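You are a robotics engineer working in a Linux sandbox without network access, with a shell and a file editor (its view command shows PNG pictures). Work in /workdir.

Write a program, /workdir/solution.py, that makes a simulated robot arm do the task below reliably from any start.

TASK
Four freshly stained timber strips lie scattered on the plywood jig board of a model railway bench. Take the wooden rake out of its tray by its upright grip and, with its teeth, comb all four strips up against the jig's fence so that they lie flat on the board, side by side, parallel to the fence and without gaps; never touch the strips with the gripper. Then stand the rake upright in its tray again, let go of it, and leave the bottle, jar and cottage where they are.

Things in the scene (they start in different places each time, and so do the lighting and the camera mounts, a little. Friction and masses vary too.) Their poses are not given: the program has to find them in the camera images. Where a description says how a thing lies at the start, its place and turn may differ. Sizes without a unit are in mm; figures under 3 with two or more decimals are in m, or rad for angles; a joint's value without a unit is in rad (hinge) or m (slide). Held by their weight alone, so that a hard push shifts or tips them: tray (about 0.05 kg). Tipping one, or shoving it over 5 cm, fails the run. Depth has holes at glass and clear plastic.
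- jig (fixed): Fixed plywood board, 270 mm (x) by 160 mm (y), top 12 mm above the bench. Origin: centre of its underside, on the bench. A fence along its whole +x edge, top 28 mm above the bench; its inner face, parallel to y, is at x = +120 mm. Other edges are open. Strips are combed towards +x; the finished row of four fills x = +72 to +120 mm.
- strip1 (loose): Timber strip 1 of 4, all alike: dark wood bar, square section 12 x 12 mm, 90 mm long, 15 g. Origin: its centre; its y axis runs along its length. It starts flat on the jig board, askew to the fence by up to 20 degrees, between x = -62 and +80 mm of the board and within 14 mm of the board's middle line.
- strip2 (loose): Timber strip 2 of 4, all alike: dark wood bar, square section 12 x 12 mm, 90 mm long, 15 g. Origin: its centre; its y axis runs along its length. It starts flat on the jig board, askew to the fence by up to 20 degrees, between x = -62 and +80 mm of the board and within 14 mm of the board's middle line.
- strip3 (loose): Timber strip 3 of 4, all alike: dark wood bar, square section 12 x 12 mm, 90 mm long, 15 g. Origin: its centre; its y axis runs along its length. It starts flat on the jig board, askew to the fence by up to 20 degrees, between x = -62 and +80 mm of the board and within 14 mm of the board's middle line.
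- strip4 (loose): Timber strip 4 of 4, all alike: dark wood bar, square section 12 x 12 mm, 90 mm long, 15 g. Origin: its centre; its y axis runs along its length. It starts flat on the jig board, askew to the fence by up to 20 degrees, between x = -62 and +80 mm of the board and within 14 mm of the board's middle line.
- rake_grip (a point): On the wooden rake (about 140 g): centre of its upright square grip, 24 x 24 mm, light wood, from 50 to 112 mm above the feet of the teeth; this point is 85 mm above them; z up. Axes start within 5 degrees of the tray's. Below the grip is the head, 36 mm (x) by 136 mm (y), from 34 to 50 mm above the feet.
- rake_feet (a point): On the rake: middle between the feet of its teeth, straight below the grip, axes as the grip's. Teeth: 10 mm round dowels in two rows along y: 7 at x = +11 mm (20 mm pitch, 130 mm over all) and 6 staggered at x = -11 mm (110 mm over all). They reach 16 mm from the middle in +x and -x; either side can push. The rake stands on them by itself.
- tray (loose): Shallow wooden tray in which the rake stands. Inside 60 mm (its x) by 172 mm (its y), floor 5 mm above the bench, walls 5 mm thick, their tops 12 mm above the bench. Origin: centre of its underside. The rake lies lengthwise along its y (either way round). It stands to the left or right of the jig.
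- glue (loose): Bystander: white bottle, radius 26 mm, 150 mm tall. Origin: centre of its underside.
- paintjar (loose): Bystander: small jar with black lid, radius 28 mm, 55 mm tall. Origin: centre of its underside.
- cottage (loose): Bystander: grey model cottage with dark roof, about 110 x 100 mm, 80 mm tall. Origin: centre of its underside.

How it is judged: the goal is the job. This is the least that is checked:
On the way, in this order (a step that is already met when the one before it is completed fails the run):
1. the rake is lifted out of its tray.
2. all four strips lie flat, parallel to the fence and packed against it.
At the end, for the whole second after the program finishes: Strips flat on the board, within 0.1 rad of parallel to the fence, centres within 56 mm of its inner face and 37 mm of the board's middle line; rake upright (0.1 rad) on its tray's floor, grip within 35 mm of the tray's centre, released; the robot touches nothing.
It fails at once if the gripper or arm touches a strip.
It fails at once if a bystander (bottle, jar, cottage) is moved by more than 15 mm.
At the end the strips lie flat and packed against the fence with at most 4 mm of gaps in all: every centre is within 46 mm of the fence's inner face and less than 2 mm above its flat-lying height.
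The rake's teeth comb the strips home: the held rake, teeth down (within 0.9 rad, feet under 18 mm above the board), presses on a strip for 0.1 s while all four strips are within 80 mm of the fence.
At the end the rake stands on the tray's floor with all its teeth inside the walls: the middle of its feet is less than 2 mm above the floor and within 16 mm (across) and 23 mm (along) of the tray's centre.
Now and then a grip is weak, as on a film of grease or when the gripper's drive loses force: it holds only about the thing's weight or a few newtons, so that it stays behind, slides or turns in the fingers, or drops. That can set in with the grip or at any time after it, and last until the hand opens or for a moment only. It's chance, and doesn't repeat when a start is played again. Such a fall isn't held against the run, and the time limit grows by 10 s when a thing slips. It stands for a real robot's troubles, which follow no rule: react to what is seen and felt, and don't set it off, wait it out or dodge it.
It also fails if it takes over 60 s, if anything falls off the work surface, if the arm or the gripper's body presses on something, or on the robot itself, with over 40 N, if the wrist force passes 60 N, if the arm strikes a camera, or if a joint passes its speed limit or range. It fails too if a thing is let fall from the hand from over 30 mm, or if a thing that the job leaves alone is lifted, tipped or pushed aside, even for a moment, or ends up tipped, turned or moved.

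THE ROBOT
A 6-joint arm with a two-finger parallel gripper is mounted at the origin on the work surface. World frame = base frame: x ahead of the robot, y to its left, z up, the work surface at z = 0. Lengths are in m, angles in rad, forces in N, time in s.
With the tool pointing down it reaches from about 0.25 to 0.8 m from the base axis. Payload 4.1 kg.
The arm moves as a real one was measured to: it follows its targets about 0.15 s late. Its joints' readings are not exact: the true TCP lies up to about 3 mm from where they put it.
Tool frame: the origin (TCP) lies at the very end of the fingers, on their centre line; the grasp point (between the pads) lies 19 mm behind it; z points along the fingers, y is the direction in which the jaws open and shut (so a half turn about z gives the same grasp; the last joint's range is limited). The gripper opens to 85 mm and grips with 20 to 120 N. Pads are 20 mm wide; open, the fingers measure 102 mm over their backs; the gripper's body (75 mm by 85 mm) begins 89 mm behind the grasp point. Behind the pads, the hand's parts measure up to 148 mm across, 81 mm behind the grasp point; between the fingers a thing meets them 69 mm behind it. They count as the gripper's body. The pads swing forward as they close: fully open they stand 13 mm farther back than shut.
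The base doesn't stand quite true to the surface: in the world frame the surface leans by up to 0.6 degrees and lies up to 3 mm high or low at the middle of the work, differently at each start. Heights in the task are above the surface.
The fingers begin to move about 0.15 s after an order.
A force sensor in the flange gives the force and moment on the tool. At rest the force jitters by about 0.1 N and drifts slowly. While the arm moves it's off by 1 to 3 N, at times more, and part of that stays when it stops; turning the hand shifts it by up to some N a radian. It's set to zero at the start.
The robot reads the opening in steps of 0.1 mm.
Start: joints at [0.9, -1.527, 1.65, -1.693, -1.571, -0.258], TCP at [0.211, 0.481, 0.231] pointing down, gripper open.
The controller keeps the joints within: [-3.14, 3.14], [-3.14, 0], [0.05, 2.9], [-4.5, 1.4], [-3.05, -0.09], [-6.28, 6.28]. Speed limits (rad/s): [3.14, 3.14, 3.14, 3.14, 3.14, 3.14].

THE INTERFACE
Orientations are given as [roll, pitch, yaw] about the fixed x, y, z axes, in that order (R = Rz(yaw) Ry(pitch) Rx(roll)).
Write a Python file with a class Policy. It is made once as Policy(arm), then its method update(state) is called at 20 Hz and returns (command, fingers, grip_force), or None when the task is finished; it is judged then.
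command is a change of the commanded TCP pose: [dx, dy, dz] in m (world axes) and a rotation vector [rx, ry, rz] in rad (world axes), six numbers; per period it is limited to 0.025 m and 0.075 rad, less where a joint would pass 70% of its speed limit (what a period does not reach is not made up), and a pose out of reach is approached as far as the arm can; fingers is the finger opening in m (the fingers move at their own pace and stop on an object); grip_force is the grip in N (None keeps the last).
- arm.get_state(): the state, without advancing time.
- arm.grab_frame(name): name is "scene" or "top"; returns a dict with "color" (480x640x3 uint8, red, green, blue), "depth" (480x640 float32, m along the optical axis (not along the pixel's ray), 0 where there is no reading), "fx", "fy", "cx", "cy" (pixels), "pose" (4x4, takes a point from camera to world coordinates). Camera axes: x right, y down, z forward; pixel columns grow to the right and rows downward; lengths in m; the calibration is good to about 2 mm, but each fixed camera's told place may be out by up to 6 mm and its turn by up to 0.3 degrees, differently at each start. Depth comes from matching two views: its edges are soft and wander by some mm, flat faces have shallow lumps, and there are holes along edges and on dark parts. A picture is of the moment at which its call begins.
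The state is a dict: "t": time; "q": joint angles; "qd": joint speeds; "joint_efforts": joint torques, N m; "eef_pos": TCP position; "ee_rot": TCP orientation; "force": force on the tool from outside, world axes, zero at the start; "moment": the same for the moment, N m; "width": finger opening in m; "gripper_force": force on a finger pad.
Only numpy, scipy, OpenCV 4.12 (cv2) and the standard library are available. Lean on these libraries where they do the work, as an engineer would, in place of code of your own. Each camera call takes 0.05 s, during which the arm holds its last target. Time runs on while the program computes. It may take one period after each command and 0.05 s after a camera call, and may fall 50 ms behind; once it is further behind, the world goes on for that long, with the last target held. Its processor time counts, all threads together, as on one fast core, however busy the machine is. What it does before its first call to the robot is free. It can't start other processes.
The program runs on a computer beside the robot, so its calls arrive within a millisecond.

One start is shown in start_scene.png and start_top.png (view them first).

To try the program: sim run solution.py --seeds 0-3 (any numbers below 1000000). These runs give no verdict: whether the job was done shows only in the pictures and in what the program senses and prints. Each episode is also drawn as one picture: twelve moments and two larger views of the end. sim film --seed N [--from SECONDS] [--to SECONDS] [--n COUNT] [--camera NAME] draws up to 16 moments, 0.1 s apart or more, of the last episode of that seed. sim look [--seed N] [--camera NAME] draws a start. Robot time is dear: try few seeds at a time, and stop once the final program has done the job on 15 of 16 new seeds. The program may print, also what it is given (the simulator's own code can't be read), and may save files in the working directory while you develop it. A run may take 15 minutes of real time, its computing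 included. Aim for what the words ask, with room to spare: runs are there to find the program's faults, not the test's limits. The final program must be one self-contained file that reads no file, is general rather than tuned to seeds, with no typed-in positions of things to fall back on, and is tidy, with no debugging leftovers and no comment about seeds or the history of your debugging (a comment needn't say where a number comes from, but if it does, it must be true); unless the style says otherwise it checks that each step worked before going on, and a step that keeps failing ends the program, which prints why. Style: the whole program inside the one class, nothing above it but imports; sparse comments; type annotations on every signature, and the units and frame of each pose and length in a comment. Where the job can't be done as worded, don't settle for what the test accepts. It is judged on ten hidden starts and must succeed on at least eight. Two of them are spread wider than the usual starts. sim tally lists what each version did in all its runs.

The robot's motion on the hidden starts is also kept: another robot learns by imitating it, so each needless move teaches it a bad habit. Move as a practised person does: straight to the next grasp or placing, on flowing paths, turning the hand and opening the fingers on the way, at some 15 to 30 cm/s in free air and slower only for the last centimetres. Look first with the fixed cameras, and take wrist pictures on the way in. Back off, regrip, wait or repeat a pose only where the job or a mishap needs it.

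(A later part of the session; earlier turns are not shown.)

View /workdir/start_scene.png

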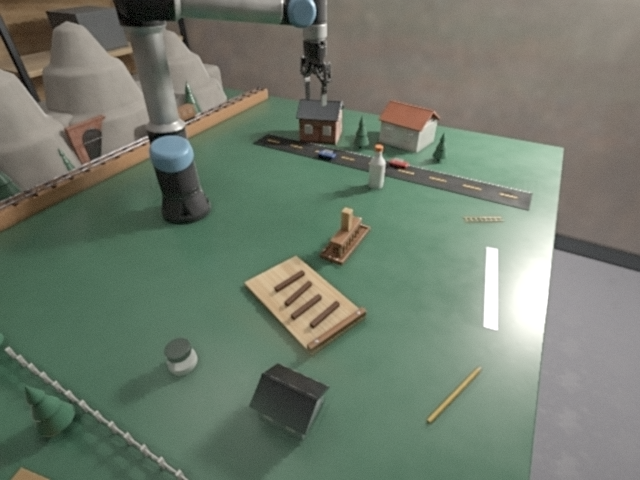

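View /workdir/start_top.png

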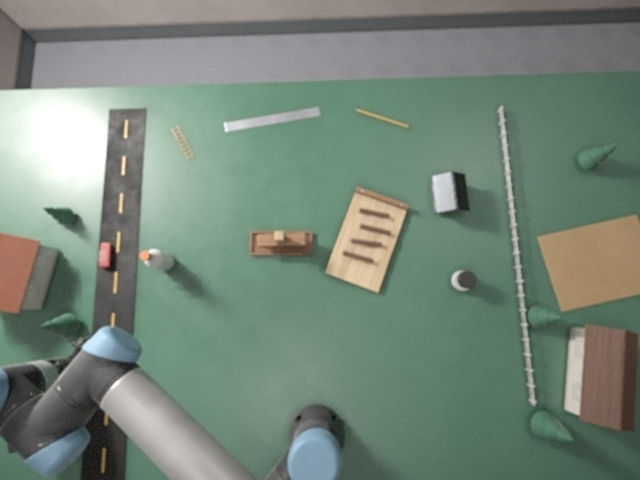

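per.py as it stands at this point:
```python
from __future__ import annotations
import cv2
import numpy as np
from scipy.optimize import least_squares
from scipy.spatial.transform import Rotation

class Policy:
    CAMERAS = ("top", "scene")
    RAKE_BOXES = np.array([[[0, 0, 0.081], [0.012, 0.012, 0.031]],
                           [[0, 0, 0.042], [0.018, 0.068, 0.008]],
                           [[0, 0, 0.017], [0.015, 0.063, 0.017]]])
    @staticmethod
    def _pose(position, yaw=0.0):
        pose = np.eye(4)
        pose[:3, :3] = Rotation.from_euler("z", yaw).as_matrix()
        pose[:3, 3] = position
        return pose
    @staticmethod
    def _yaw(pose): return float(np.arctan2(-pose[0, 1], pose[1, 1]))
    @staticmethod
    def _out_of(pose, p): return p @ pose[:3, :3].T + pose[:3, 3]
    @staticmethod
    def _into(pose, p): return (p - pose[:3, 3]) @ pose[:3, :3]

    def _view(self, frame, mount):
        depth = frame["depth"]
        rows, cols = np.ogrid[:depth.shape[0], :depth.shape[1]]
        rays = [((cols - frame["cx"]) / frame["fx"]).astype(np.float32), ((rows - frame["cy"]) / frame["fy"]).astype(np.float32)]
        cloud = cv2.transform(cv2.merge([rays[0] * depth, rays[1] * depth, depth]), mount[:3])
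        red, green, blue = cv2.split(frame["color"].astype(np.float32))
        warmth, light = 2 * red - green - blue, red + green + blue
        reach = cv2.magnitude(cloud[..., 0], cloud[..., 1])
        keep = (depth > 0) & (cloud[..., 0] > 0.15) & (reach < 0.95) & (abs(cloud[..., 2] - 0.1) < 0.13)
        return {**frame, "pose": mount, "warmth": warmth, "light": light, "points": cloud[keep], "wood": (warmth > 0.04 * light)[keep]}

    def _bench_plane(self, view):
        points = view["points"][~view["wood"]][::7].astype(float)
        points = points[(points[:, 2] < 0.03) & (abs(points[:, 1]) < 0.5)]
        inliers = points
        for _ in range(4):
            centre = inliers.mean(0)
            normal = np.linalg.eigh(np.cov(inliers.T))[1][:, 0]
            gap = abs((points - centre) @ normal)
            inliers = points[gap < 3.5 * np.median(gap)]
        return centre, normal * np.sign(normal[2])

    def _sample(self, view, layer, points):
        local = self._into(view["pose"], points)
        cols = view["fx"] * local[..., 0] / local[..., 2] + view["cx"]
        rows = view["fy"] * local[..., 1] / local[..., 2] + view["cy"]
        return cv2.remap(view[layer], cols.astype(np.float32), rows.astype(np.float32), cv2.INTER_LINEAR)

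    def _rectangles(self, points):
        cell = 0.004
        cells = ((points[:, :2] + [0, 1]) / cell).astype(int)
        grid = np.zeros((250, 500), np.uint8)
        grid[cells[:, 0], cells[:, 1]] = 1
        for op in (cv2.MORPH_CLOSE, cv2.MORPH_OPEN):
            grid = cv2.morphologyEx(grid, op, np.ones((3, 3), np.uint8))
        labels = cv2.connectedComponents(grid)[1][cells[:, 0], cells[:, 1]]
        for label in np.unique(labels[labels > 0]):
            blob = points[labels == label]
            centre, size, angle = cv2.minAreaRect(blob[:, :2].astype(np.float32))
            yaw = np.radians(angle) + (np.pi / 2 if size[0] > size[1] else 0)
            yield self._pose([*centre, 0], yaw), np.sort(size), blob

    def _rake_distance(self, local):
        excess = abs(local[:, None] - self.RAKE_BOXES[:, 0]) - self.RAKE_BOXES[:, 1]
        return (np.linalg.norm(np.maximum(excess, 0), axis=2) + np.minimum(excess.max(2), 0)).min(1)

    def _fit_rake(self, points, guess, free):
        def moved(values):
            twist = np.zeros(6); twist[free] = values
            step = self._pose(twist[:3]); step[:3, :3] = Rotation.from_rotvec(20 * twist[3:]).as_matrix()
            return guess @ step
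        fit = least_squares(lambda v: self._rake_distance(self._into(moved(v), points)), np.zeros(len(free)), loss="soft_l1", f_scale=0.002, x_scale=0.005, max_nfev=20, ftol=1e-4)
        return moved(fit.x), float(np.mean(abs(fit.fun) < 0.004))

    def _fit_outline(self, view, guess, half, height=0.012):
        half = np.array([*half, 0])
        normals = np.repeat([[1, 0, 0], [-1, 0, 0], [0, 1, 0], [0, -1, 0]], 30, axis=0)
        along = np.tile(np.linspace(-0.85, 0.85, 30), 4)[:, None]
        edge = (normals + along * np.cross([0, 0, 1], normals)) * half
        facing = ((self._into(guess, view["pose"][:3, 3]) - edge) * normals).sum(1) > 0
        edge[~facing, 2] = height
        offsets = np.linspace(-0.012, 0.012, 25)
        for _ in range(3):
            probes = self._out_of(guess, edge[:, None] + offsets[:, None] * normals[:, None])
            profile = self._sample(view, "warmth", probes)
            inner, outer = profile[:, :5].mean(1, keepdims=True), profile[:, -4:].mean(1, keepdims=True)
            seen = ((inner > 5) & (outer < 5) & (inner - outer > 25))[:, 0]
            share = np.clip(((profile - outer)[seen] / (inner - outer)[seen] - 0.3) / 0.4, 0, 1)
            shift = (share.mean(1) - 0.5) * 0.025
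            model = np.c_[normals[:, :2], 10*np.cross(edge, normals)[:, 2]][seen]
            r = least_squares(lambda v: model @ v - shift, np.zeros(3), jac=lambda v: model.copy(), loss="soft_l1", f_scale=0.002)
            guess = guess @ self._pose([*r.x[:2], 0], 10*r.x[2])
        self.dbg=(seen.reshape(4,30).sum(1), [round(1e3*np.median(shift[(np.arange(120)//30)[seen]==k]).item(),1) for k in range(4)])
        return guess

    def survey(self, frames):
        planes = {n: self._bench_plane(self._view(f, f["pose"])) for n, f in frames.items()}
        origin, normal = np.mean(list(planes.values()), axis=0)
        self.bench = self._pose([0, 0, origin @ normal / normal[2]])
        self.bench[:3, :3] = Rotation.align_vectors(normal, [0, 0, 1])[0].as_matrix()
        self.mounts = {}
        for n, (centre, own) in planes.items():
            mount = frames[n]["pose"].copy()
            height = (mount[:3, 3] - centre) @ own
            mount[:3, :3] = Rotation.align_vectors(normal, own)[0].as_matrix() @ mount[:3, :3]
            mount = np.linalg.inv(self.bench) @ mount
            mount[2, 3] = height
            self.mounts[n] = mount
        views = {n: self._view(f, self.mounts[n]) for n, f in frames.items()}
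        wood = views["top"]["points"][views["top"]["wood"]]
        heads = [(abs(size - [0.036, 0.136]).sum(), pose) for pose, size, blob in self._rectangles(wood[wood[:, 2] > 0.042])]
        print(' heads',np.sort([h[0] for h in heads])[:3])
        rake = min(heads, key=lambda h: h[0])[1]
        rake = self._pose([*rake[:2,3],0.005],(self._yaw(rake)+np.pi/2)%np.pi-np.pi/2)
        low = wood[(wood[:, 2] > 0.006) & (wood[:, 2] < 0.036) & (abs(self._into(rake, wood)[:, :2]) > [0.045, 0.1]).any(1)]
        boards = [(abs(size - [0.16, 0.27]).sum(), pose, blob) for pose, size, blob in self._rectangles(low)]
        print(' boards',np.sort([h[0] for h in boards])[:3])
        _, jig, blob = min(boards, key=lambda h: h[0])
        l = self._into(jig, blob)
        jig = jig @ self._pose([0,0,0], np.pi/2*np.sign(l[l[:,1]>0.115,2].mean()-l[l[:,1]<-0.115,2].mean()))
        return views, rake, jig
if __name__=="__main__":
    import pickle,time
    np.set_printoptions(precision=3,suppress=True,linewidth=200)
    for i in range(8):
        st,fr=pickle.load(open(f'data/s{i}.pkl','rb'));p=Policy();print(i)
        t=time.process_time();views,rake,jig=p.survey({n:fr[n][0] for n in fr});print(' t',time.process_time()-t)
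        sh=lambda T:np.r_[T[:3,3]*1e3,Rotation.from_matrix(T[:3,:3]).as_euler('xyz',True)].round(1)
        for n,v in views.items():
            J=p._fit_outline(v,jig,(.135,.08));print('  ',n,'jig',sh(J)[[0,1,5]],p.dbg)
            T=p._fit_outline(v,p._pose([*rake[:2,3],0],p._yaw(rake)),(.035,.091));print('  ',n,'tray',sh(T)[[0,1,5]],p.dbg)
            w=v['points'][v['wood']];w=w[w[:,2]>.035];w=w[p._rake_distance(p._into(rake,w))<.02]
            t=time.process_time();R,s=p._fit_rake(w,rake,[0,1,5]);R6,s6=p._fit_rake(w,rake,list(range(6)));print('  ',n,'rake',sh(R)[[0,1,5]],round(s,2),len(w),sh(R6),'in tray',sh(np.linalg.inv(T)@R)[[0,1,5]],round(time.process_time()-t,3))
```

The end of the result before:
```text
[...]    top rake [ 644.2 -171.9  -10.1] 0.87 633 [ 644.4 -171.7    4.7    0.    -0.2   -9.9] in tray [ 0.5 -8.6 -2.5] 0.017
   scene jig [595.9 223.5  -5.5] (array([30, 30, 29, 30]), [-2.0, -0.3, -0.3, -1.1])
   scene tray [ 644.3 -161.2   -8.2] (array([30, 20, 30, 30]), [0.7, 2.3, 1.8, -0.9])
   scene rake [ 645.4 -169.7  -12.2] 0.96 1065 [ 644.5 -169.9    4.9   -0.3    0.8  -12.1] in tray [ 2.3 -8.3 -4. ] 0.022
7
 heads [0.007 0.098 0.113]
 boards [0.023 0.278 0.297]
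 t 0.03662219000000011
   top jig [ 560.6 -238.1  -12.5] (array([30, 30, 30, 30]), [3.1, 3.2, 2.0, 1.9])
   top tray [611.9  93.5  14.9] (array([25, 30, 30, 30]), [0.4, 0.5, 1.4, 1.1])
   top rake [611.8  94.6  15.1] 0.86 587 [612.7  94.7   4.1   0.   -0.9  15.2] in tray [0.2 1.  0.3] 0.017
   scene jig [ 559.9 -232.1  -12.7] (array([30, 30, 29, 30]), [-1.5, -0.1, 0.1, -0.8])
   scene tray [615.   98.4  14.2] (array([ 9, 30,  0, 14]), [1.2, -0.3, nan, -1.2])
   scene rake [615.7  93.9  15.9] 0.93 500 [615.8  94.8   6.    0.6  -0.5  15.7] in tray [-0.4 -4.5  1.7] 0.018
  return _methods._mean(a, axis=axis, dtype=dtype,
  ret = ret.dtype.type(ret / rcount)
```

```bash
cd /workdir; python3 - <<'E'
s=open('per.py').read().split('if __name__')[0]
s+='''
    def __init__(self, arm):
        self.arm=arm; self.opening=0.06; self.job=self._job(); self.log=[]; self.frames=[]
    def update(self, state):
        self.state=state
        self.log.append(np.r_[state['t'],state['eef_pos'],state['force'],state['moment'],state['width'],state['gripper_force'],state['qd']])
        step=next(self.job,None)
        if step is None:
            import pickle
            pickle.dump(dict(log=np.array(self.log),frames=self.frames,mounts=self.mounts,jig=self.jig,tray=self.tray,bench=self.bench),open('/workdir/data/r%d.pkl'%self.key,'wb'));print('key',self.key)
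            return None
        return step,self.opening,30.
    def _hand(self):
        p=self._pose(self.state['eef_pos']);p[:3,:3]=Rotation.from_euler('xyz',self.state['ee_rot']).as_matrix()
        return np.linalg.inv(self.bench)@p
    def _command(self, pose):
        old,new=self.bench@self.target,self.bench@pose
        self.target=pose
        return np.r_[new[:3,3]-old[:3,3],Rotation.from_matrix(new[:3,:3]@old[:3,:3].T).as_rotvec()]
    def _line(self,goal,speed,stop=None,snap=False):
        a=self.target;T=max(.3,1.5*np.linalg.norm(goal[:3,3]-a[:3,3])/speed);t0=self.state['t']
        rv=Rotation.from_matrix(goal[:3,:3]@a[:3,:3].T).as_rotvec()
        while True:
            if snap: self.snap(); self.state=self.arm.get_state()
            u=min(1,(self.state['t']-t0+.05)/T);s=u if stop else u*u*(3-2*u)
            p=self._pose(a[:3,3]*(1-s)+goal[:3,3]*s);p[:3,:3]=Rotation.from_rotvec(rv*s).as_matrix()@a[:3,:3]
            yield self._command(p)
            if u>=1 or (stop and stop()): return
    def snap(self,n='scene'):
        self.frames.append((self.state['t'],n,self._hand(),self.arm.grab_frame(n)))
    def wait(self,n):
        for _ in range(n): yield np.zeros(6)
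    def _job(self):
        fr={n:self.arm.grab_frame(n) for n in self.CAMERAS}
        self.key=int(abs(fr['top']['pose'][:3,3].sum())*1e7)%100000
        views,rake,jig=self.survey(fr);F={}
        for n,v in views.items():
            w=v['points'][v['wood']];w=w[w[:,2]>.035];w=w[self._rake_distance(self._into(rake,w))<.02]
            F[n]=np.array([self._fit_outline(v,jig,(.135,.08)),self._fit_outline(v,self._pose([*rake[:2,3],0],self._yaw(rake)),(.035,.091)),self._fit_rake(w,rake,[0,1,5])[0]])
        d=np.median((F['scene']-F['top'])[:,:2,3],0)/2
        for n,sg in (('top',1),('scene',-1)):
            F[n][:,:2,3]+=sg*d;self.mounts[n][:2,3]+=sg*d
        self.jig,self.tray,_=F['top']
        rake=self._pose((F['top'][2]+F['scene'][2])[:3,3]/2,np.mean([self._yaw(x) for x in (F['top'][2],F['scene'][2],self.tray)]))
        G=np.array([[0,1,0,0],[1,0,0,0],[0,0,-1,.066],[0,0,0,1.]]);P=self._pose
        self.state=self.arm.get_state();self.target=self._hand()
        mark=lambda s:print(s,round(self.state['t'],2),end='; ')
        mark('go')
        yield from self._line(rake@P([0,0,.12])@G,.3)
        yield from self._line(rake@G,.2);mark('close')
        self.opening=0.;yield from self.wait(16);self.snap();mark('lift')
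        yield from self._line(rake@P([0,0,.04])@G,.15);self.snap();mark('carry')
        yield from self._line(self.jig@P([-.112,0,.045])@G,.25,snap=True);mark('lower')
        yield from self._line(self.jig@P([-.112,0,.015])@G,.08);self.snap();mark('comb')
        yield from self._line(self.jig@P([.044,0,.015])@G,.15);yield from self.wait(3);mark('press')
        f0=self.state['force']
        yield from self._line(self.jig@P([.068,0,.015])@G,.025,lambda:(f0-self.state['force'])@self.jig[:3,0]>6);mark('stop')
        print((np.linalg.inv(self.jig)@self._hand())[:3,3],(np.linalg.inv(self.jig)@self.target)[:3,3])
        yield from self.wait(4);self.snap();self.snap('top')
        yield from self._line(self.jig@P([.04,0,.018])@G,.1)
        yield from self._line(self.jig@P([.04,0,.045])@G,.15);self.snap();mark('back')
        yield from self._line(self.tray@P([0,0,.045])@G,.25);self.snap();self.snap('top');mark('lower')
        yield from self._line(self.tray@P([0,0,.005])@G,.06);yield from self.wait(4);mark('open')
        self.opening=.06;yield from self.wait(8)
        yield from self._line(self.tray@P([0,0,.08])@G,.2);self.snap();self.snap('top')
'''
open('proto.py','w').write(s)
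E
sim run proto.py --seeds 0-3; ls pics
```

```text
seed 0: stopped at 18.70 s: the program stopped with an error, or used up its computing time (18.7 s, 0.05 s of it while the program computed)
  peaks (forces smoothed over 0.04 s; joint_speed as a share of its limit): {'wrist_N': 14.58, 'joint_speed': 0.27}
  printed:
    numpy/_core/fromnumeric.py:3860: RuntimeWarning: Mean of empty slice.
      return _methods._mean(a, axis=axis, dtype=dtype,
    numpy/_core/_methods.py:144: RuntimeWarning: invalid value encountered in divide
      ret = ret.dtype.type(ret / rcount)
    Traceback (most recent call last):
      File "/workdir/proto.py", line 135, in update
        pickle.dump(dict(log=np.array(self.log),frames=self.frames,mounts=self.mounts,jig=self.jig,tray=self.tray,bench=self.bench),open('/workdir/data/r%d.pkl'%self.key,'wb'));print('key',self.key)
        ~~~~~~~~~~~^^^^^^^^^^^^^^^^^^^^^^^^^^^^^^^^^^^^^^^^^^^^^^^^^^^^^^^^^^^^^^^^^^^^^^^^^^^^^^^^^^^^^^^^^^^^^^^^^^^^^^^^^^^^^^^^^^^^^^^^^^^^^^^^^^^^^^^^^^^^^^^^^^^^^^^^^^^^^
    OSError: [Errno 27] File too large
     heads [0.0064387  0.06113343 0.10519493]
     boards [0.02189863 0.2907344  0.33755516]
    go 0.15; close 5.15; lift 5.95; carry 6.4; lower 9.75; comb 10.35; press 12.1; stop 13.0; [5.55697715e-02 9.41472694e-05 8.05552741e-02] [5.90000000e-02 5.55111512e-17 8.10000000e-02]
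    back 13.8; lower 16.4; open 17.6; 
seed 1: stopped at 15.60 s: the program stopped with an error, or used up its computing time (15.6 s, 0.05 s of it while the program computed)
  peaks (forces smoothed over 0.04 s; joint_speed as a share of its limit): {'wrist_N': 14.0, 'joint_speed': 0.26}
  printed:
    Traceback (most recent call last):
      File "/workdir/proto.py", line 135, in update
        pickle.dump(dict(log=np.array(self.log),frames=self.frames,mounts=self.mounts,jig=self.jig,tray=self.tray,bench=self.bench),open('/workdir/data/r%d.pkl'%self.key,'wb'));print('key',self.key)
        ~~~~~~~~~~~^^^^^^^^^^^^^^^^^^^^^^^^^^^^^^^^^^^^^^^^^^^^^^^^^^^^^^^^^^^^^^^^^^^^^^^^^^^^^^^^^^^^^^^^^^^^^^^^^^^^^^^^^^^^^^^^^^^^^^^^^^^^^^^^^^^^^^^^^^^^^^^^^^^^^^^^^^^^^
    OSError: [Errno 27] File too large
     heads [0.0022337  0.07549393 0.09866146]
     boards [0.01526562 0.3143805  0.33358827]
    go 0.15; close 3.15; lift 3.95; carry 4.4; lower 6.95; comb 7.55; press 9.3; stop 10.15; [ 5.51263194e-02 -1.34131642e-05  8.06679536e-02] [0.05816667 0.         0.081     ]
    back 10.95; lower 13.25; open 14.5; 
seed 2: stopped at 16.86 s: the program stopped with an error, or used up its computing time (16.86 s, 0.06 s of it while the program computed)
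  peaks (forces smoothed over 0.04 s; joint_speed as a share of its limit): {'wrist_N': 10.54, 'joint_speed': 0.24}
  printed:
    Traceback (most recent call last):
      File "/workdir/proto.py", line 135, in update
        pickle.dump(dict(log=np.array(self.log),frames=self.frames,mounts=self.mounts,jig=self.jig,tray=self.tray,bench=self.bench),open('/workdir/data/r%d.pkl'%self.key,'wb'));print('key',self.key)
        ~~~~~~~~~~~^^^^^^^^^^^^^^^^^^^^^^^^^^^^^^^^^^^^^^^^^^^^^^^^^^^^^^^^^^^^^^^^^^^^^^^^^^^^^^^^^^^^^^^^^^^^^^^^^^^^^^^^^^^^^^^^^^^^^^^^^^^^^^^^^^^^^^^^^^^^^^^^^^^^^^^^^^^^^
    OSError: [Errno 27] File too large
     heads [0.00520235 0.06960852 0.11095457]
     boards [0.01828178 0.16122235 0.26037708]
    go 0.16; close 4.56; lift 5.36; carry 5.76; lower 8.41; comb 9.01; press 10.76; stop 11.56; [ 0.0542337  -0.0001055   0.08058362] [ 5.73333333e-02 -5.55111512e-17  8.10000000e-02]
    back 12.36; lower 14.56; open 15.76; 
seed 3: ran (16.5 s, 0.1 s of it while the program computed)
  peaks (forces smoothed over 0.04 s; joint_speed as a share of its limit): {'wrist_N': 15.62, 'joint_speed': 0.28}
  printed:
     heads [0.0128475  0.10040408 0.10985238]
     boards [0.01430996 0.28712915 0.28854658]
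    go 0.15; close 4.15; lift 4.95; carry 5.4; lower 7.35; comb 7.95; press 9.7; stop 10.65; [ 5.67290409e-02 -4.97138157e-06  8.06399707e-02] [0.05983333 0.         0.081     ]
    back 11.5; lower 12.85; open 14.05; key 82500
seed 0 drawn, picture: /workdir/pics/film_12_0.png
seed 1 drawn, picture: /workdir/pics/film_12_1.png
seed 2 drawn, picture: /workdir/pics/film_12_2.png
seed 3 drawn, picture: /workdir/pics/film_12_3.png
4 run
S.png
T.png
film_12_0.png
film_12_1.png
film_12_2.png
film_12_3.png
look_1.png
z.png
```

View /workdir/pics/film_12_3.png

```bash
cd /workdir; ls -la data; rm data/r9*; python3 - <<'E'
import pickle,numpy as np
D=pickle.load(open('data/r82500.pkl','rb'))
for r in D['log']:
    if r[0]>3.3 or int(r[0]*20+.5)%4==0: print('%5.2f p %4.0f %4.0f %5.1f F %5.1f %5.1f %5.1f M %5.2f %5.2f %5.2f w %4.1f g %3.0f qd %.2f'%(r[0],*r[1:4]*1e3,*r[4:10],r[10]*1e3,r[11],r[12]))
E
```

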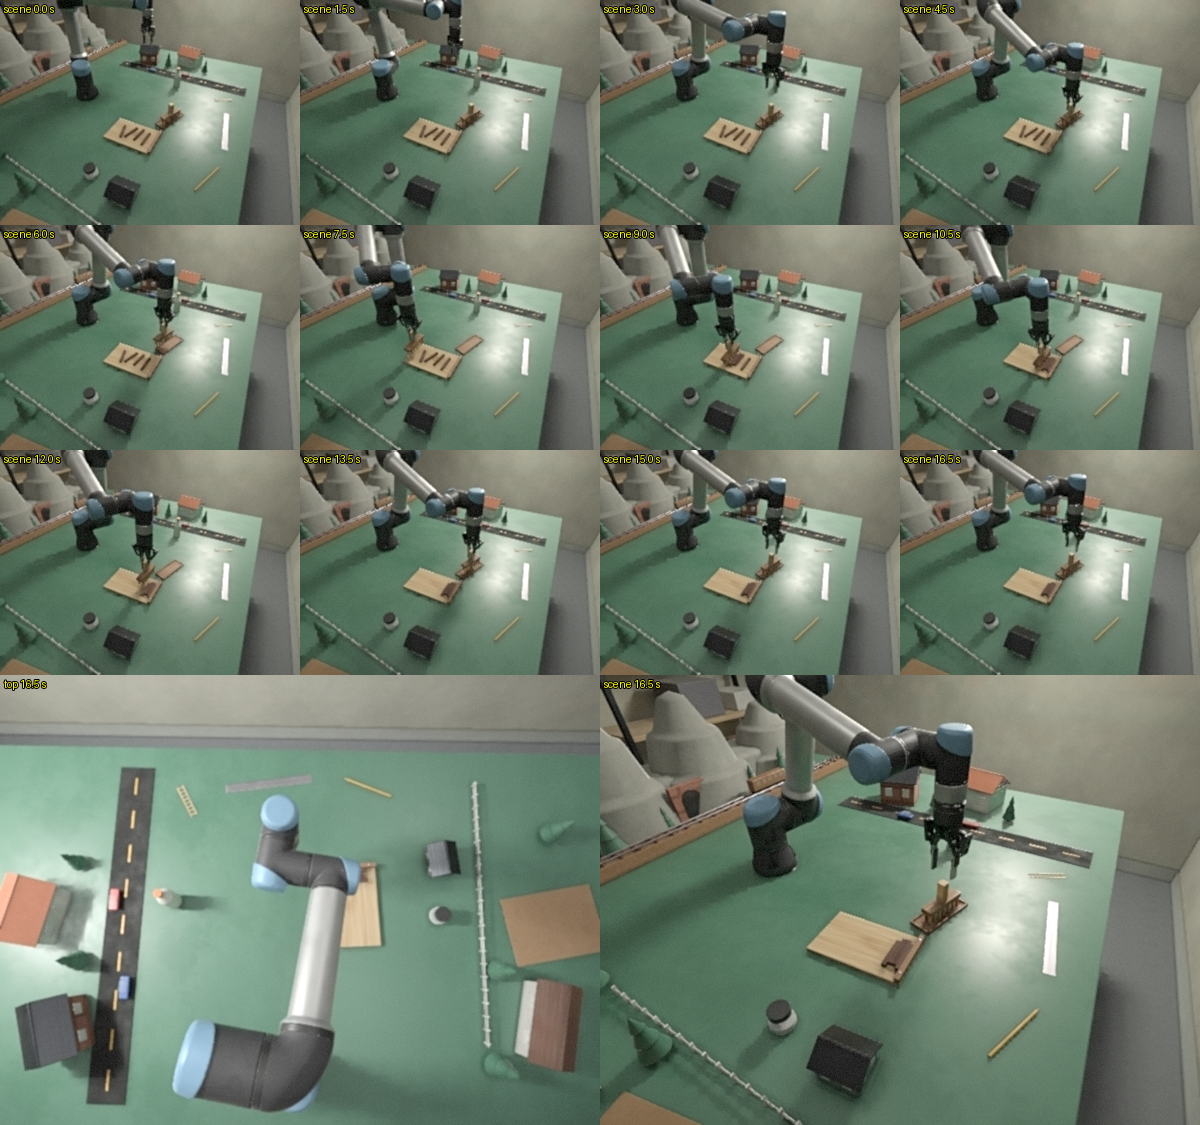

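```text
total 358404
drwxr-xr-x 2 agent agent     4096 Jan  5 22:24 .
drwxr-xr-x 4 agent agent     4096 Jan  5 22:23 ..
-rw-r--r-- 1 agent agent 62415879 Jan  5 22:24 r82500.pkl
-rw-r--r-- 1 agent agent 67108864 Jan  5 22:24 r95009.pkl
-rw-r--r-- 1 agent agent 67108864 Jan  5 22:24 r96283.pkl
-rw-r--r-- 1 agent agent 67108864 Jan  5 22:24 r99459.pkl
-rw-r--r-- 1 agent agent 12905063 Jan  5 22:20 s0.pkl
-rw-r--r-- 1 agent agent 12905063 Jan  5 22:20 s1.pkl
-rw-r--r-- 1 agent agent 12905063 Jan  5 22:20 s2.pkl
-rw-r--r-- 1 agent agent 12905063 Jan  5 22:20 s3.pkl
-rw-r--r-- 1 agent agent 12905063 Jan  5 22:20 s4.pkl
-rw-r--r-- 1 agent agent 12905063 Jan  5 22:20 s5.pkl
-rw-r--r-- 1 agent agent 12905063 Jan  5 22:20 s6.pkl
-rw-r--r-- 1 agent agent 12905063 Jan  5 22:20 s7.pkl
 0.00 p  211  481 231.2 F   0.0   0.0   0.0 M -0.01  0.00  0.00 w 85.4 g   0 qd -0.00
 0.20 p  211  481 231.2 F   0.0  -0.1   0.1 M  0.00 -0.00 -0.00 w 85.4 g   0 qd -0.00
 0.40 p  213  478 230.9 F  -0.5   0.4  -0.5 M  0.05  0.05  0.00 w 72.0 g   0 qd -0.08
 0.60 p  223  467 229.9 F  -0.9   1.1  -0.1 M  0.04  0.05  0.00 w 60.0 g   0 qd -0.21
 0.80 p  242  447 228.0 F  -0.6   0.7  -1.1 M  0.04  0.03  0.01 w 60.0 g   0 qd -0.34
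 1.00 p  268  419 225.4 F  -0.7   0.7  -0.6 M  0.02  0.04 -0.00 w 60.0 g   0 qd -0.45
 1.20 p  300  384 222.1 F  -0.6   0.1  -0.7 M  0.01  0.03  0.00 w 60.0 g   0 qd -0.53
 1.40 p  335  345 218.5 F  -0.3  -0.1  -0.7 M  0.01  0.02  0.01 w 60.0 g   0 qd -0.58
 1.60 p  374  303 214.5 F  -0.9  -0.6   1.1 M -0.00  0.01  0.00 w 60.0 g   0 qd -0.60
 1.80 p  414  259 210.4 F  -0.2  -0.2  -0.4 M -0.00  0.01 -0.00 w 60.0 g   0 qd -0.57
 2.00 p  454  216 206.3 F  -0.8   0.4   0.5 M -0.00  0.01 -0.00 w 60.0 g   0 qd -0.51
 2.20 p  493  173 202.4 F  -0.5   0.7  -0.5 M -0.01  0.01 -0.00 w 60.0 g   0 qd -0.43
 2.40 p  528  134 198.8 F  -0.4  -0.4   1.2 M -0.03  0.00  0.00 w 60.0 g   0 qd -0.35
 2.60 p  559  100 195.5 F  -0.0   0.2  -1.1 M -0.04  0.00  0.00 w 60.0 g   0 qd -0.27
 2.80 p  585   72 192.9 F  -0.1  -0.7  -0.7 M -0.04  0.00  0.01 w 60.0 g   0 qd -0.19
 3.00 p  603   52 190.9 F  -0.6  -0.2  -0.7 M -0.05 -0.01  0.00 w 60.0 g   0 qd -0.12
 3.20 p  613   41 189.9 F   0.0  -0.0  -0.4 M -0.04 -0.02  0.01 w 60.0 g   0 qd -0.04
 3.35 p  615   39 188.6 F  -0.5  -0.0   0.2 M -0.02  0.02  0.01 w 60.0 g   0 qd -0.01
 3.40 p  615   39 186.6 F  -0.5  -0.3   0.3 M -0.01  0.02  0.01 w 60.0 g   0 qd -0.00
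 3.45 p  615   39 183.1 F  -0.6  -0.0   0.8 M -0.00  0.03  0.01 w 60.0 g   0 qd -0.00
 3.50 p  615   39 178.3 F  -0.4  -0.5   0.7 M -0.02  0.03 -0.01 w 60.0 g   0 qd -0.00
 3.55 p  615   39 172.1 F  -0.8   0.9   1.1 M -0.01  0.04  0.00 w 60.0 g   0 qd 0.00
 3.60 p  616   39 164.7 F  -0.7   0.0   0.8 M -0.00  0.03 -0.00 w 60.0 g   0 qd 0.00
 3.65 p  616   39 156.3 F   0.2  -0.6   0.9 M -0.01  0.02 -0.00 w 60.0 g   0 qd 0.00
 3.70 p  616   39 147.4 F   0.2   0.1   0.3 M -0.01  0.03 -0.00 w 60.0 g   0 qd 0.00
 3.75 p  616   39 138.0 F  -0.4   0.3   0.3 M -0.01  0.02  0.00 w 60.0 g   0 qd -0.00
 3.80 p  616   39 128.3 F   0.3   0.8  -0.1 M -0.01  0.03  0.00 w 60.0 g   0 qd 0.00
 3.85 p  616   39 118.7 F  -0.6  -0.5  -0.1 M -0.01  0.02  0.00 w 60.0 g   0 qd 0.00
 3.90 p  616   39 109.3 F   0.1  -0.1   0.1 M -0.01  0.02  0.00 w 60.0 g   0 qd -0.00
 3.95 p  616   39 100.5 F   0.1   0.2  -0.1 M  0.00  0.03  0.00 w 60.0 g   0 qd 0.00
 4.00 p  616   39  92.5 F   0.3  -0.7   0.0 M -0.01  0.02 -0.00 w 60.0 g   0 qd 0.00
 4.05 p  616   39  85.4 F  -0.5  -0.4  -0.1 M -0.01  0.03 -0.00 w 60.0 g   0 qd 0.00
 4.10 p  616   39  79.7 F  -0.1  -0.1  -0.3 M -0.00  0.01 -0.01 w 60.0 g   0 qd -0.00
 4.15 p  616   39  75.4 F   0.2  -0.3  -1.2 M -0.01  0.03 -0.01 w 60.0 g   0 qd 0.00
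 4.20 p  616   39  72.7 F   0.6  -0.0  -0.5 M  0.00  0.03  0.00 w 60.0 g   0 qd 0.00
 4.25 p  616   39  71.3 F  -0.2   0.1  -0.3 M -0.01  0.03 -0.00 w 60.0 g   0 qd 0.00
 4.30 p  616   39  70.5 F  -0.1   0.0   0.2 M -0.00  0.02 -0.01 w 60.0 g   0 qd -0.00
 4.35 p  616   39  70.1 F  -0.7  -0.2  -0.4 M -0.01  0.01  0.00 w 54.1 g   0 qd -0.00
 4.40 p  616   39  69.9 F  -0.3  -0.2   0.2 M -0.01  0.02  0.01 w 46.6 g   0 qd 0.00
 4.45 p  616   39  69.8 F  -0.5  -0.3   0.1 M  0.00  0.02 -0.00 w 39.0 g   0 qd 0.00
 4.50 p  616   39  69.8 F  -0.6  -0.2   0.1 M -0.01  0.03  0.01 w 31.6 g   0 qd -0.00
 4.55 p  616   39  69.7 F   0.4  -0.6   0.4 M  0.00  0.11  0.02 w 24.1 g   3 qd -0.00
 4.60 p  616   39  69.8 F  -0.7  -0.6   1.0 M -0.03  0.05  0.01 w 23.1 g  30 qd 0.00
 4.65 p  616   39  69.8 F  -0.7  -0.2   1.3 M -0.03  0.06  0.01 w 23.1 g  30 qd 0.00
 4.70 p  616   39  69.8 F  -0.8  -0.0   1.6 M -0.04  0.06 -0.00 w 23.1 g  30 qd -0.00
 4.75 p  616   39  69.8 F  -0.6  -0.4   1.4 M -0.03  0.06  0.01 w 23.1 g  30 qd -0.00
 4.80 p  616   39  69.8 F  -0.8  -0.4   1.2 M -0.04  0.07  0.00 w 23.1 g  30 qd -0.00
 4.85 p  616   39  69.8 F  -0.9  -0.2   1.2 M -0.04  0.06  0.01 w 23.1 g  30 qd 0.00
 4.90 p  616   39  69.8 F  -1.0  -0.4   1.3 M -0.03  0.06  0.00 w 23.1 g  30 qd -0.00
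 4.95 p  616   39  69.8 F  -1.0  -0.2   1.5 M -0.03  0.06 -0.00 w 23.1 g  30 qd 0.00
 5.05 p  616   39  69.8 F  -0.5  -0.2   0.6 M -0.04 -0.01 -0.00 w 23.1 g  30 qd -0.00
 5.10 p  616   39  70.1 F  -0.2  -0.4  -2.5 M -0.01  0.00  0.00 w 23.1 g  30 qd -0.00
 5.15 p  616   39  72.2 F  -0.3  -0.1  -4.0 M -0.02  0.06  0.00 w 23.1 g  30 qd -0.00
 5.20 p  616   39  77.3 F  -0.5  -0.3  -3.2 M -0.03  0.03  0.01 w 23.1 g  30 qd 0.00
 5.25 p  616   39  83.8 F   0.0  -1.0  -2.3 M -0.01  0.02 -0.00 w 23.1 g  30 qd 0.00
 5.30 p  616   39  90.6 F   0.1  -0.2  -2.6 M -0.01  0.03  0.01 w 23.1 g  30 qd -0.00
 5.35 p  616   39  97.0 F   0.5   0.1  -1.6 M -0.02  0.04  0.00 w 23.1 g  30 qd -0.00
 5.40 p  616   39 102.2 F  -0.0   0.1  -1.0 M -0.02  0.04  0.00 w 23.1 g  30 qd -0.00
 5.55 p  616   39 108.6 F   0.7   0.1  -2.4 M  0.04 -0.04 -0.00 w 23.1 g  30 qd -0.01
 5.65 p  614   37 109.2 F   0.9   0.7  -2.0 M  0.06 -0.04  0.00 w 23.1 g  30 qd -0.05
 5.75 p  609   32 109.4 F   1.0   1.0  -1.5 M  0.05 -0.06 -0.00 w 23.1 g  30 qd -0.10
 5.85 p  601   25 109.4 F   0.4   0.7  -2.1 M  0.05 -0.06 -0.00 w 23.1 g  30 qd -0.15
 5.95 p  591   15 109.3 F   1.0   0.7  -1.9 M  0.05 -0.04 -0.00 w 23.1 g  30 qd -0.20
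 6.05 p  578    3 109.3 F   0.1   0.2  -1.2 M  0.05 -0.03 -0.01 w 23.1 g  30 qd -0.25
 6.15 p  564  -11 109.2 F   0.1   0.2  -2.2 M  0.05 -0.03  0.00 w 23.1 g  30 qd -0.30
 6.25 p  548  -27 109.0 F  -0.1   1.2  -1.8 M  0.05 -0.01 -0.00 w 23.1 g  30 qd -0.34
 6.35 p  531  -43 108.9 F  -0.1   2.0  -2.8 M  0.04 -0.01 -0.00 w 23.1 g  30 qd -0.38
 6.45 p  513  -60 108.7 F   0.4   0.2  -2.1 M  0.03  0.00 -0.00 w 23.1 g  30 qd -0.41
 6.55 p  496  -77 108.5 F  -0.5   0.9  -2.6 M  0.03  0.02  0.01 w 23.1 g  30 qd -0.43
 6.65 p  478  -94 108.4 F   0.2   1.6  -2.5 M  0.03  0.02  0.01 w 23.1 g  30 qd -0.45
 6.75 p  461 -110 108.2 F   0.8   1.4  -1.7 M  0.01  0.04  0.00 w 23.1 g  30 qd -0.45
 6.85 p  444 -126 108.0 F  -0.5   0.5  -2.7 M  0.00  0.06  0.01 w 23.1 g  30 qd -0.44
 6.95 p  430 -140 107.8 F  -0.5   0.8  -2.6 M -0.02  0.06  0.00 w 23.1 g  30 qd -0.41
 7.05 p  416 -152 107.6 F   0.1   0.4  -1.9 M -0.04  0.08  0.00 w 23.1 g  30 qd -0.36
 7.15 p  406 -163 107.5 F   0.3   0.4  -3.0 M -0.05  0.09 -0.00 w 23.1 g  30 qd -0.30
 7.25 p  397 -171 107.4 F  -0.5  -0.1  -2.0 M -0.08  0.12  0.01 w 23.1 g  30 qd -0.22
 7.35 p  392 -176 107.4 F  -1.1  -0.1  -2.0 M -0.10  0.11 -0.00 w 23.1 g  30 qd -0.13
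 7.40 p  390 -177 107.3 F  -0.8   0.2  -2.2 M -0.07  0.09  0.01 w 23.1 g  30 qd -0.08
 7.45 p  389 -178 107.2 F  -0.8   0.5  -1.7 M -0.05  0.08  0.01 w 23.1 g  30 qd -0.04
 7.50 p  389 -178 106.6 F  -0.1   0.2  -1.6 M -0.02  0.06  0.01 w 23.1 g  30 qd -0.02
 7.55 p  389 -178 105.4 F  -0.2   0.2  -1.8 M -0.02  0.03 -0.00 w 23.1 g  30 qd -0.01
 7.60 p  389 -179 103.3 F  -0.6  -0.0  -0.9 M -0.02  0.03  0.00 w 23.1 g  30 qd -0.01
 7.65 p  389 -179 100.6 F  -0.6  -0.1  -1.0 M -0.02  0.03 -0.00 w 23.1 g  30 qd -0.00
 7.70 p  389 -179  97.4 F  -0.7  -0.2  -1.3 M -0.02  0.03  0.00 w 23.1 g  30 qd -0.00
 7.75 p  389 -179  93.8 F  -0.8   0.3  -1.6 M -0.01  0.04  0.01 w 23.1 g  30 qd 0.00
 7.80 p  389 -179  90.2 F  -0.9  -0.9  -1.5 M -0.01  0.04  0.01 w 23.1 g  30 qd 0.00
 7.85 p  389 -179  86.7 F  -0.8  -0.6  -1.4 M -0.00  0.04 -0.00 w 23.1 g  30 qd 0.00
 7.90 p  389 -179  83.5 F  -1.2  -0.2  -1.2 M -0.02  0.03  0.01 w 23.1 g  30 qd -0.00
 7.95 p  389 -179  81.0 F  -0.9   0.3  -1.6 M -0.01  0.03  0.01 w 23.1 g  30 qd -0.00
 8.05 p  389 -179  78.3 F  -0.6  -0.1  -1.6 M -0.00  0.04  0.00 w 23.1 g  30 qd 0.00
 8.10 p  389 -179  77.8 F  -1.0   0.0  -1.8 M -0.02  0.10  0.00 w 23.1 g  30 qd 0.01
 8.15 p  390 -179  77.5 F  -1.3  -0.0  -1.9 M -0.01  0.13  0.00 w 23.1 g  30 qd 0.05
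 8.20 p  391 -178  77.4 F  -1.6  -0.2  -2.0 M -0.02  0.11  0.01 w 23.1 g  30 qd 0.08
 8.25 p  394 -178  77.4 F  -1.5   0.5  -2.1 M -0.02  0.10  0.01 w 23.1 g  30 qd 0.10
 8.30 p  397 -178  77.4 F  -1.8   0.2  -1.1 M -0.02  0.10  0.02 w 23.1 g  30 qd 0.12
 8.35 p  401 -178  77.5 F  -1.0   0.1  -1.8 M -0.02  0.10  0.02 w 23.1 g  30 qd 0.14
 8.40 p  405 -178  77.5 F  -1.6  -0.9  -1.5 M -0.03  0.09  0.00 w 23.1 g  30 qd 0.16
 8.45 p  410 -177  77.6 F  -1.4  -0.0  -2.0 M -0.02  0.09  0.01 w 23.1 g  30 qd 0.17
 8.50 p  416 -177  77.6 F  -1.3  -0.0  -1.8 M -0.01  0.09  0.01 w 23.1 g  30 qd 0.18
 8.55 p  421 -177  77.7 F  -0.9  -0.1  -2.2 M -0.01  0.09  0.01 w 23.1 g  30 qd 0.19
 8.60 p  428 -176  77.8 F  -1.1   0.3  -1.6 M -0.01  0.09  0.01 w 23.1 g  30 qd 0.20
 8.65 p  434 -176  77.8 F  -0.9   0.6  -1.4 M -0.01  0.09  0.01 w 23.1 g  30 qd 0.21
 8.70 p  441 -175  77.9 F  -1.2   0.3  -1.9 M -0.01  0.09 -0.00 w 23.1 g  30 qd 0.21
 8.75 p  448 -175  78.0 F  -1.3   0.3  -2.3 M -0.02  0.08  0.01 w 23.1 g  30 qd 0.21
 8.80 p  456 -174  78.1 F  -1.6   0.3  -1.8 M -0.02  0.08  0.00 w 23.1 g  30 qd 0.21
 8.85 p  463 -174  78.2 F  -1.8   0.0  -2.2 M -0.02  0.14  0.01 w 23.1 g  30 qd 0.20
 8.90 p  470 -173  78.2 F  -1.0  -0.4  -2.4 M -0.02  0.08  0.01 w 23.1 g  30 qd 0.20
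 8.95 p  478 -173  78.3 F  -0.8   0.1  -1.7 M -0.02  0.06  0.01 w 23.1 g  30 qd 0.19
 9.00 p  485 -172  78.4 F  -0.3  -0.4  -2.1 M -0.01  0.08  0.00 w 23.1 g  30 qd 0.18
 9.05 p  492 -172  78.4 F  -0.9   1.0  -2.6 M -0.00  0.06  0.02 w 23.1 g  30 qd 0.17
 9.10 p  499 -172  78.5 F  -0.1   0.4  -1.9 M -0.02  0.06  0.01 w 23.1 g  30 qd 0.16
 9.15 p  506 -171  78.5 F  -0.6  -0.2  -2.0 M -0.01  0.07  0.02 w 23.1 g  30 qd 0.15
 9.20 p  512 -171  78.6 F  -1.0   0.0  -1.9 M -0.01  0.06  0.01 w 23.1 g  30 qd 0.14
 9.25 p  518 -170  78.6 F  -1.2   0.2  -1.6 M -0.02  0.06  0.01 w 23.1 g  30 qd 0.13
 9.30 p  523 -170  78.6 F  -1.2  -0.1  -1.2 M -0.02  0.07  0.01 w 23.1 g  30 qd 0.12
 9.35 p  528 -170  78.7 F  -1.4   0.1  -1.9 M -0.02  0.06  0.02 w 23.1 g  30 qd 0.10
 9.40 p  532 -169  78.7 F  -1.0  -0.1  -1.6 M -0.02  0.04  0.01 w 23.1 g  30 qd 0.09
 9.45 p  536 -169  78.7 F  -1.3  -0.4  -1.4 M -0.02  0.04  0.01 w 23.1 g  30 qd 0.07
 9.50 p  539 -169  78.8 F  -0.4  -0.5  -1.1 M -0.02  0.04  0.01 w 23.1 g  30 qd 0.05
 9.55 p  541 -169  78.8 F  -0.9  -0.1  -1.4 M -0.01  0.03  0.01 w 23.1 g  30 qd 0.04
 9.60 p  543 -168  78.8 F  -1.2  -0.0  -1.6 M -0.02  0.06  0.02 w 23.1 g  30 qd 0.02
 9.65 p  543 -168  78.8 F  -1.1  -0.0  -2.2 M -0.03  0.08  0.02 w 23.1 g  30 qd 0.01
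 9.70 p  544 -168  78.8 F  -1.6  -0.0  -1.8 M -0.02  0.09  0.00 w 23.1 g  30 qd 0.01
 9.75 p  544 -168  78.8 F  -1.0   0.0  -1.6 M -0.04  0.13  0.01 w 23.1 g  30 qd 0.01
 9.80 p  544 -168  78.8 F  -1.4   0.0  -1.8 M -0.02  0.13  0.01 w 23.1 g  30 qd 0.01
 9.85 p  545 -168  78.8 F  -1.3   0.1  -1.9 M -0.02  0.12  0.01 w 23.1 g  30 qd 0.01
 9.90 p  545 -168  78.8 F  -1.3  -0.1  -1.6 M -0.02  0.12  0.01 w 23.1 g  30 qd 0.01
 9.95 p  546 -168  78.8 F  -1.2  -0.0  -1.6 M -0.01  0.11  0.00 w 23.1 g  30 qd 0.02
10.00 p  547 -168  78.8 F  -1.3   0.1  -2.1 M -0.02  0.11  0.01 w 23.1 g  30 qd 0.02
10.05 p  548 -168  78.8 F  -1.3   0.4  -2.2 M -0.01  0.12  0.01 w 23.1 g  30 qd 0.02
10.10 p  549 -168  78.8 F  -0.8   0.4  -2.1 M -0.02  0.12  0.01 w 23.1 g  30 qd 0.02
10.15 p  549 -168  78.8 F  -1.2   0.0  -2.0 M -0.02  0.11  0.01 w 23.1 g  30 qd 0.02
10.20 p  550 -168  78.9 F  -1.5  -0.1  -1.7 M -0.03  0.12  0.02 w 23.1 g  30 qd 0.02
10.25 p  551 -168  78.9 F  -1.4  -0.3  -2.2 M -0.03  0.11  0.01 w 23.1 g  30 qd 0.02
10.30 p  552 -168  78.9 F  -1.5  -0.4  -1.7 M -0.02  0.13  0.01 w 23.1 g  30 qd 0.02
10.35 p  553 -168  78.9 F  -1.6  -0.1  -2.1 M -0.02  0.12  0.01 w 23.1 g  30 qd 0.02
10.40 p  554 -168  78.9 F  -1.5   0.2  -2.3 M -0.03  0.13  0.01 w 23.1 g  30 qd 0.02
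10.45 p  554 -168  78.9 F  -1.8   0.1  -2.0 M -0.02  0.12  0.02 w 23.1 g  30 qd 0.02
10.50 p  555 -168  78.9 F  -1.8   0.2  -1.2 M -0.02  0.12  0.01 w 23.1 g  30 qd 0.02
10.55 p  556 -168  78.9 F  -1.4   0.3  -1.8 M -0.02  0.12  0.01 w 23.1 g  30 qd 0.02
10.60 p  557 -168  78.9 F  -4.9  -0.5  -1.0 M -0.29  1.41  0.09 w 23.1 g  30 qd 0.02
10.65 p  557 -168  78.7 F  -8.8  -0.6  -0.5 M -0.31  2.72  0.16 w 23.1 g  29 qd 0.01
10.70 p  558 -168  78.6 F -11.7  -1.1   0.9 M -0.35  4.00  0.18 w 23.1 g  29 qd 0.01
10.75 p  558 -168  78.4 F -13.8  -1.2   0.2 M -0.45  4.78  0.19 w 23.1 g  30 qd 0.01
10.80 p  558 -168  78.2 F -15.0  -1.2   0.2 M -0.51  5.12  0.22 w 23.1 g  30 qd 0.00
10.85 p  558 -168  78.2 F -15.5  -1.4   0.8 M -0.50  5.39  0.21 w 23.1 g  30 qd 0.00
11.00 p  558 -168  78.2 F -16.1  -1.2   1.4 M -0.47  5.65  0.21 w 23.1 g  30 qd -0.00
11.05 p  558 -168  78.2 F -12.1  -1.2  -1.6 M -0.55  4.39  0.18 w 23.1 g  30 qd -0.02
11.10 p  556 -168  78.8 F   1.9   0.5  -2.0 M  0.05 -0.37 -0.01 w 23.1 g  32 qd -0.08
11.15 p  552 -168  80.0 F  -0.3  -0.4  -2.0 M -0.02  0.06  0.01 w 23.1 g  32 qd -0.10
11.20 p  547 -168  80.7 F  -0.9   0.8  -1.7 M -0.02  0.17 -0.01 w 23.1 g  32 qd -0.08
11.25 p  544 -168  81.3 F  -1.4   0.6  -2.2 M -0.02  0.15  0.01 w 23.1 g  32 qd -0.05
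11.30 p  542 -168  82.0 F  -0.7  -0.2  -3.3 M -0.03  0.09  0.01 w 23.1 g  32 qd -0.03
11.35 p  541 -168  83.6 F  -0.7   0.6  -3.2 M -0.03  0.08  0.01 w 23.1 g  32 qd -0.02
11.40 p  541 -168  86.8 F  -0.6   0.4  -3.8 M -0.02  0.07  0.01 w 23.1 g  32 qd -0.01
11.45 p  540 -169  91.4 F  -1.3   0.6  -2.7 M -0.01  0.05  0.01 w 23.1 g  32 qd -0.00
11.50 p  540 -169  96.7 F  -0.8   0.3  -2.3 M -0.02  0.04  0.01 w 23.1 g  32 qd -0.00
11.60 p  540 -169 104.9 F  -0.7  -0.2  -1.6 M -0.03  0.04  0.01 w 23.1 g  32 qd 0.00
11.65 p  540 -168 106.8 F  -0.7  -0.7  -1.9 M -0.13  0.07  0.00 w 23.1 g  32 qd 0.02
11.70 p  541 -167 107.8 F  -1.3  -1.2  -1.9 M -0.19  0.10  0.01 w 23.1 g  32 qd 0.09
11.75 p  542 -164 108.3 F  -0.7  -1.0  -2.5 M -0.13  0.08  0.01 w 23.1 g  32 qd 0.15
11.80 p  543 -159 108.5 F  -1.5  -0.6  -2.5 M -0.13  0.07  0.00 w 23.1 g  32 qd 0.19
11.85 p  545 -154 108.7 F  -0.6  -0.6  -2.7 M -0.11  0.07  0.00 w 23.1 g  32 qd 0.23
11.90 p  548 -147 108.8 F  -0.3  -0.7  -1.5 M -0.10  0.07  0.00 w 23.1 g  32 qd 0.27
11.95 p  551 -139 108.8 F   0.0  -0.2  -2.5 M -0.10  0.07 -0.00 w 23.1 g  32 qd 0.31
12.00 p  554 -131 108.9 F  -0.6  -0.0  -2.5 M -0.09  0.06  0.00 w 23.1 g  32 qd 0.35
12.05 p  557 -122 108.9 F  -0.8  -1.2  -2.4 M -0.08  0.06 -0.00 w 23.1 g  32 qd 0.37
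12.10 p  561 -111 109.0 F  -1.1  -0.9  -1.3 M -0.07  0.05  0.01 w 23.1 g  32 qd 0.40
12.15 p  564 -101 109.0 F  -0.8  -0.9  -1.4 M -0.06  0.04  0.01 w 23.1 g  32 qd 0.41
12.20 p  568  -90 109.1 F  -1.3  -0.7  -1.7 M -0.05  0.05 -0.00 w 23.1 g  32 qd 0.43
12.25 p  572  -78 109.1 F  -0.9  -0.3  -0.6 M -0.03  0.03  0.01 w 23.1 g  32 qd 0.44
12.30 p  577  -67 109.2 F  -1.6  -0.2  -1.1 M -0.03  0.05  0.00 w 23.1 g  32 qd 0.44
12.35 p  581  -55 109.2 F  -0.3   0.0  -1.9 M -0.01  0.04  0.01 w 23.1 g  32 qd 0.43
12.40 p  585  -44 109.3 F  -0.3  -0.0  -1.2 M -0.01  0.03  0.01 w 23.1 g  32 qd 0.43
12.45 p  589  -33 109.3 F   0.3  -0.4  -2.4 M  0.01  0.01  0.01 w 23.1 g  32 qd 0.41
12.50 p  593  -22 109.4 F   0.4  -0.5  -1.6 M  0.02  0.01  0.01 w 23.1 g  32 qd 0.40
12.55 p  596  -11 109.4 F  -0.4  -0.4  -1.6 M  0.03  0.02  0.01 w 23.1 g  32 qd 0.37
12.60 p  600   -1 109.4 F  -0.4  -0.2  -1.6 M  0.04  0.00  0.01 w 23.1 g  32 qd 0.35
12.65 p  603    8 109.5 F  -0.2  -0.4  -1.6 M  0.05  0.01  0.01 w 23.1 g  32 qd 0.31
12.70 p  606   16 109.5 F  -0.1   0.9  -2.3 M  0.07 -0.00  0.01 w 23.1 g  32 qd 0.28
12.75 p  608   23 109.5 F   0.2  -0.3  -2.1 M  0.08 -0.01  0.01 w 23.1 g  32 qd 0.24
12.80 p  610   30 109.6 F  -0.1   0.0  -1.7 M  0.09 -0.00  0.00 w 23.1 g  32 qd 0.20
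12.85 p  612   34 109.6 F  -0.1   0.1  -2.5 M  0.10 -0.02  0.00 w 23.1 g  32 qd 0.15
13.00 p  614   41 109.5 F  -0.2  -0.0  -2.2 M  0.03  0.02  0.01 w 23.1 g  32 qd 0.03
13.05 p  615   42 109.5 F  -0.3  -0.1  -1.8 M  0.01  0.03  0.00 w 23.1 g  32 qd 0.01
13.10 p  615   42 108.8 F  -0.4  -0.3  -1.2 M -0.01  0.01  0.00 w 23.1 g  32 qd 0.01
13.15 p  615   42 107.1 F   0.1  -0.3  -1.8 M -0.02  0.02 -0.00 w 23.1 g  32 qd 0.00
13.20 p  615   43 105.0 F  -0.3  -0.0  -1.4 M -0.01  0.03 -0.01 w 23.1 g  32 qd 0.00
13.25 p  615   43 102.8 F  -0.5  -0.4  -1.6 M -0.01  0.03  0.01 w 23.1 g  32 qd 0.00
13.30 p  615   43 100.3 F  -0.6  -0.3  -1.5 M -0.02  0.03  0.01 w 23.1 g  32 qd 0.00
13.35 p  615   43  97.7 F  -0.1  -0.4  -0.9 M -0.01  0.02 -0.01 w 23.1 g  32 qd 0.00
13.40 p  615   43  94.9 F  -0.5  -0.3  -1.0 M -0.01  0.03  0.00 w 23.1 g  32 qd 0.00
13.45 p  615   43  92.1 F  -0.3  -0.1  -1.4 M -0.02  0.04  0.00 w 23.1 g  32 qd -0.00
13.50 p  615   43  89.2 F   0.3   0.6  -1.7 M -0.01  0.03 -0.00 w 23.1 g  32 qd -0.00
13.55 p  615   43  86.2 F  -0.5  -0.1  -2.0 M -0.01  0.03 -0.00 w 23.1 g  32 qd -0.00
13.60 p  615   43  83.4 F  -0.2  -0.4  -2.6 M -0.02  0.02  0.00 w 23.1 g  32 qd 0.00
13.65 p  615   43  80.7 F   0.4   0.2  -1.8 M -0.01  0.02  0.01 w 23.1 g  32 qd -0.00
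13.70 p  615   43  78.2 F  -0.3  -0.1  -1.6 M -0.01  0.02 -0.00 w 23.1 g  32 qd 0.00
13.75 p  615   43  75.9 F  -0.8  -0.6  -0.9 M -0.01  0.02 -0.00 w 23.1 g  32 qd 0.00
13.80 p  615   43  73.9 F  -0.7  -0.2  -1.3 M -0.01  0.03  0.00 w 23.1 g  32 qd 0.00
13.85 p  615   43  72.3 F  -0.3  -0.6  -1.9 M -0.02  0.02  0.00 w 23.1 g  32 qd 0.00
13.90 p  615   43  71.1 F  -0.4  -0.0  -2.0 M -0.02  0.03  0.01 w 23.1 g  32 qd 0.00
13.95 p  615   43  70.4 F  -0.3   0.3  -1.6 M -0.01  0.02 -0.00 w 23.1 g  32 qd 0.00
14.00 p  615   43  70.0 F  -0.5   0.2  -1.4 M -0.01  0.02  0.00 w 23.1 g  32 qd -0.00
14.05 p  615   43  69.9 F  -1.2   0.1   1.7 M  0.02  0.33  0.01 w 23.1 g  32 qd 0.00
14.10 p  615   43  69.9 F  -1.4   0.3   1.9 M  0.02  0.31  0.01 w 23.1 g  32 qd 0.00
14.15 p  615   43  69.9 F  -1.2   0.2   1.7 M  0.03  0.32  0.00 w 23.1 g  32 qd -0.00
14.20 p  615   43  69.9 F  -1.3   0.4   1.6 M  0.04  0.31  0.01 w 23.1 g  32 qd 0.00
14.25 p  615   43  69.8 F  -0.2   0.3  -0.0 M  0.00  0.03  0.00 w 29.0 g   0 qd 0.00
14.30 p  615   43  69.7 F  -0.3  -0.0   0.1 M -0.00  0.03  0.01 w 36.4 g   0 qd -0.00
14.35 p  615   43  69.7 F  -0.1  -0.3   0.0 M -0.00  0.03 -0.00 w 44.0 g   0 qd 0.00
14.40 p  615   43  69.7 F  -0.3  -0.1  -0.1 M -0.00  0.03 -0.01 w 51.5 g   0 qd -0.00
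14.45 p  615   43  69.7 F  -0.4   0.2  -0.1 M  0.01  0.03 -0.00 w 58.7 g   0 qd 0.00
14.50 p  615   43  69.7 F  -0.2   0.2  -0.2 M -0.00  0.03  0.01 w 60.0 g   0 qd 0.00
14.55 p  615   43  70.0 F  -0.4   0.0  -0.7 M -0.00  0.03  0.01 w 60.0 g   0 qd -0.00
14.60 p  615   43  71.3 F  -0.6  -0.2  -1.3 M -0.01  0.03 -0.00 w 60.0 g   0 qd -0.00
14.65 p  615   43  74.3 F  -0.2  -0.6  -1.5 M -0.01  0.04  0.01 w 60.0 g   0 qd -0.00
14.70 p  615   43  79.3 F  -0.7   0.2  -1.4 M -0.02  0.03 -0.00 w 60.0 g   0 qd -0.00
14.75 p  615   43  86.0 F  -0.3   0.9  -1.6 M -0.02  0.02  0.00 w 60.0 g   0 qd 0.00
14.80 p  615   43  94.1 F  -0.2  -0.5  -1.2 M -0.02  0.03  0.01 w 60.0 g   0 qd 0.00
14.85 p  615   43 103.0 F  -1.0  -1.0  -0.3 M -0.00  0.02  0.00 w 60.0 g   0 qd 0.00
14.90 p  615   43 112.3 F  -0.9  -0.6  -1.0 M -0.01  0.03  0.00 w 60.0 g   0 qd 0.00
14.95 p  615   43 121.1 F  -0.4   0.3  -0.4 M -0.01  0.03 -0.00 w 60.0 g   0 qd -0.00
15.00 p  615   43 129.0 F  -0.3  -0.1  -0.4 M -0.01  0.03 -0.00 w 60.0 g   0 qd 0.00
15.05 p  615   43 135.4 F  -0.9  -0.9   0.1 M -0.01  0.03 -0.00 w 60.0 g   0 qd -0.00
```

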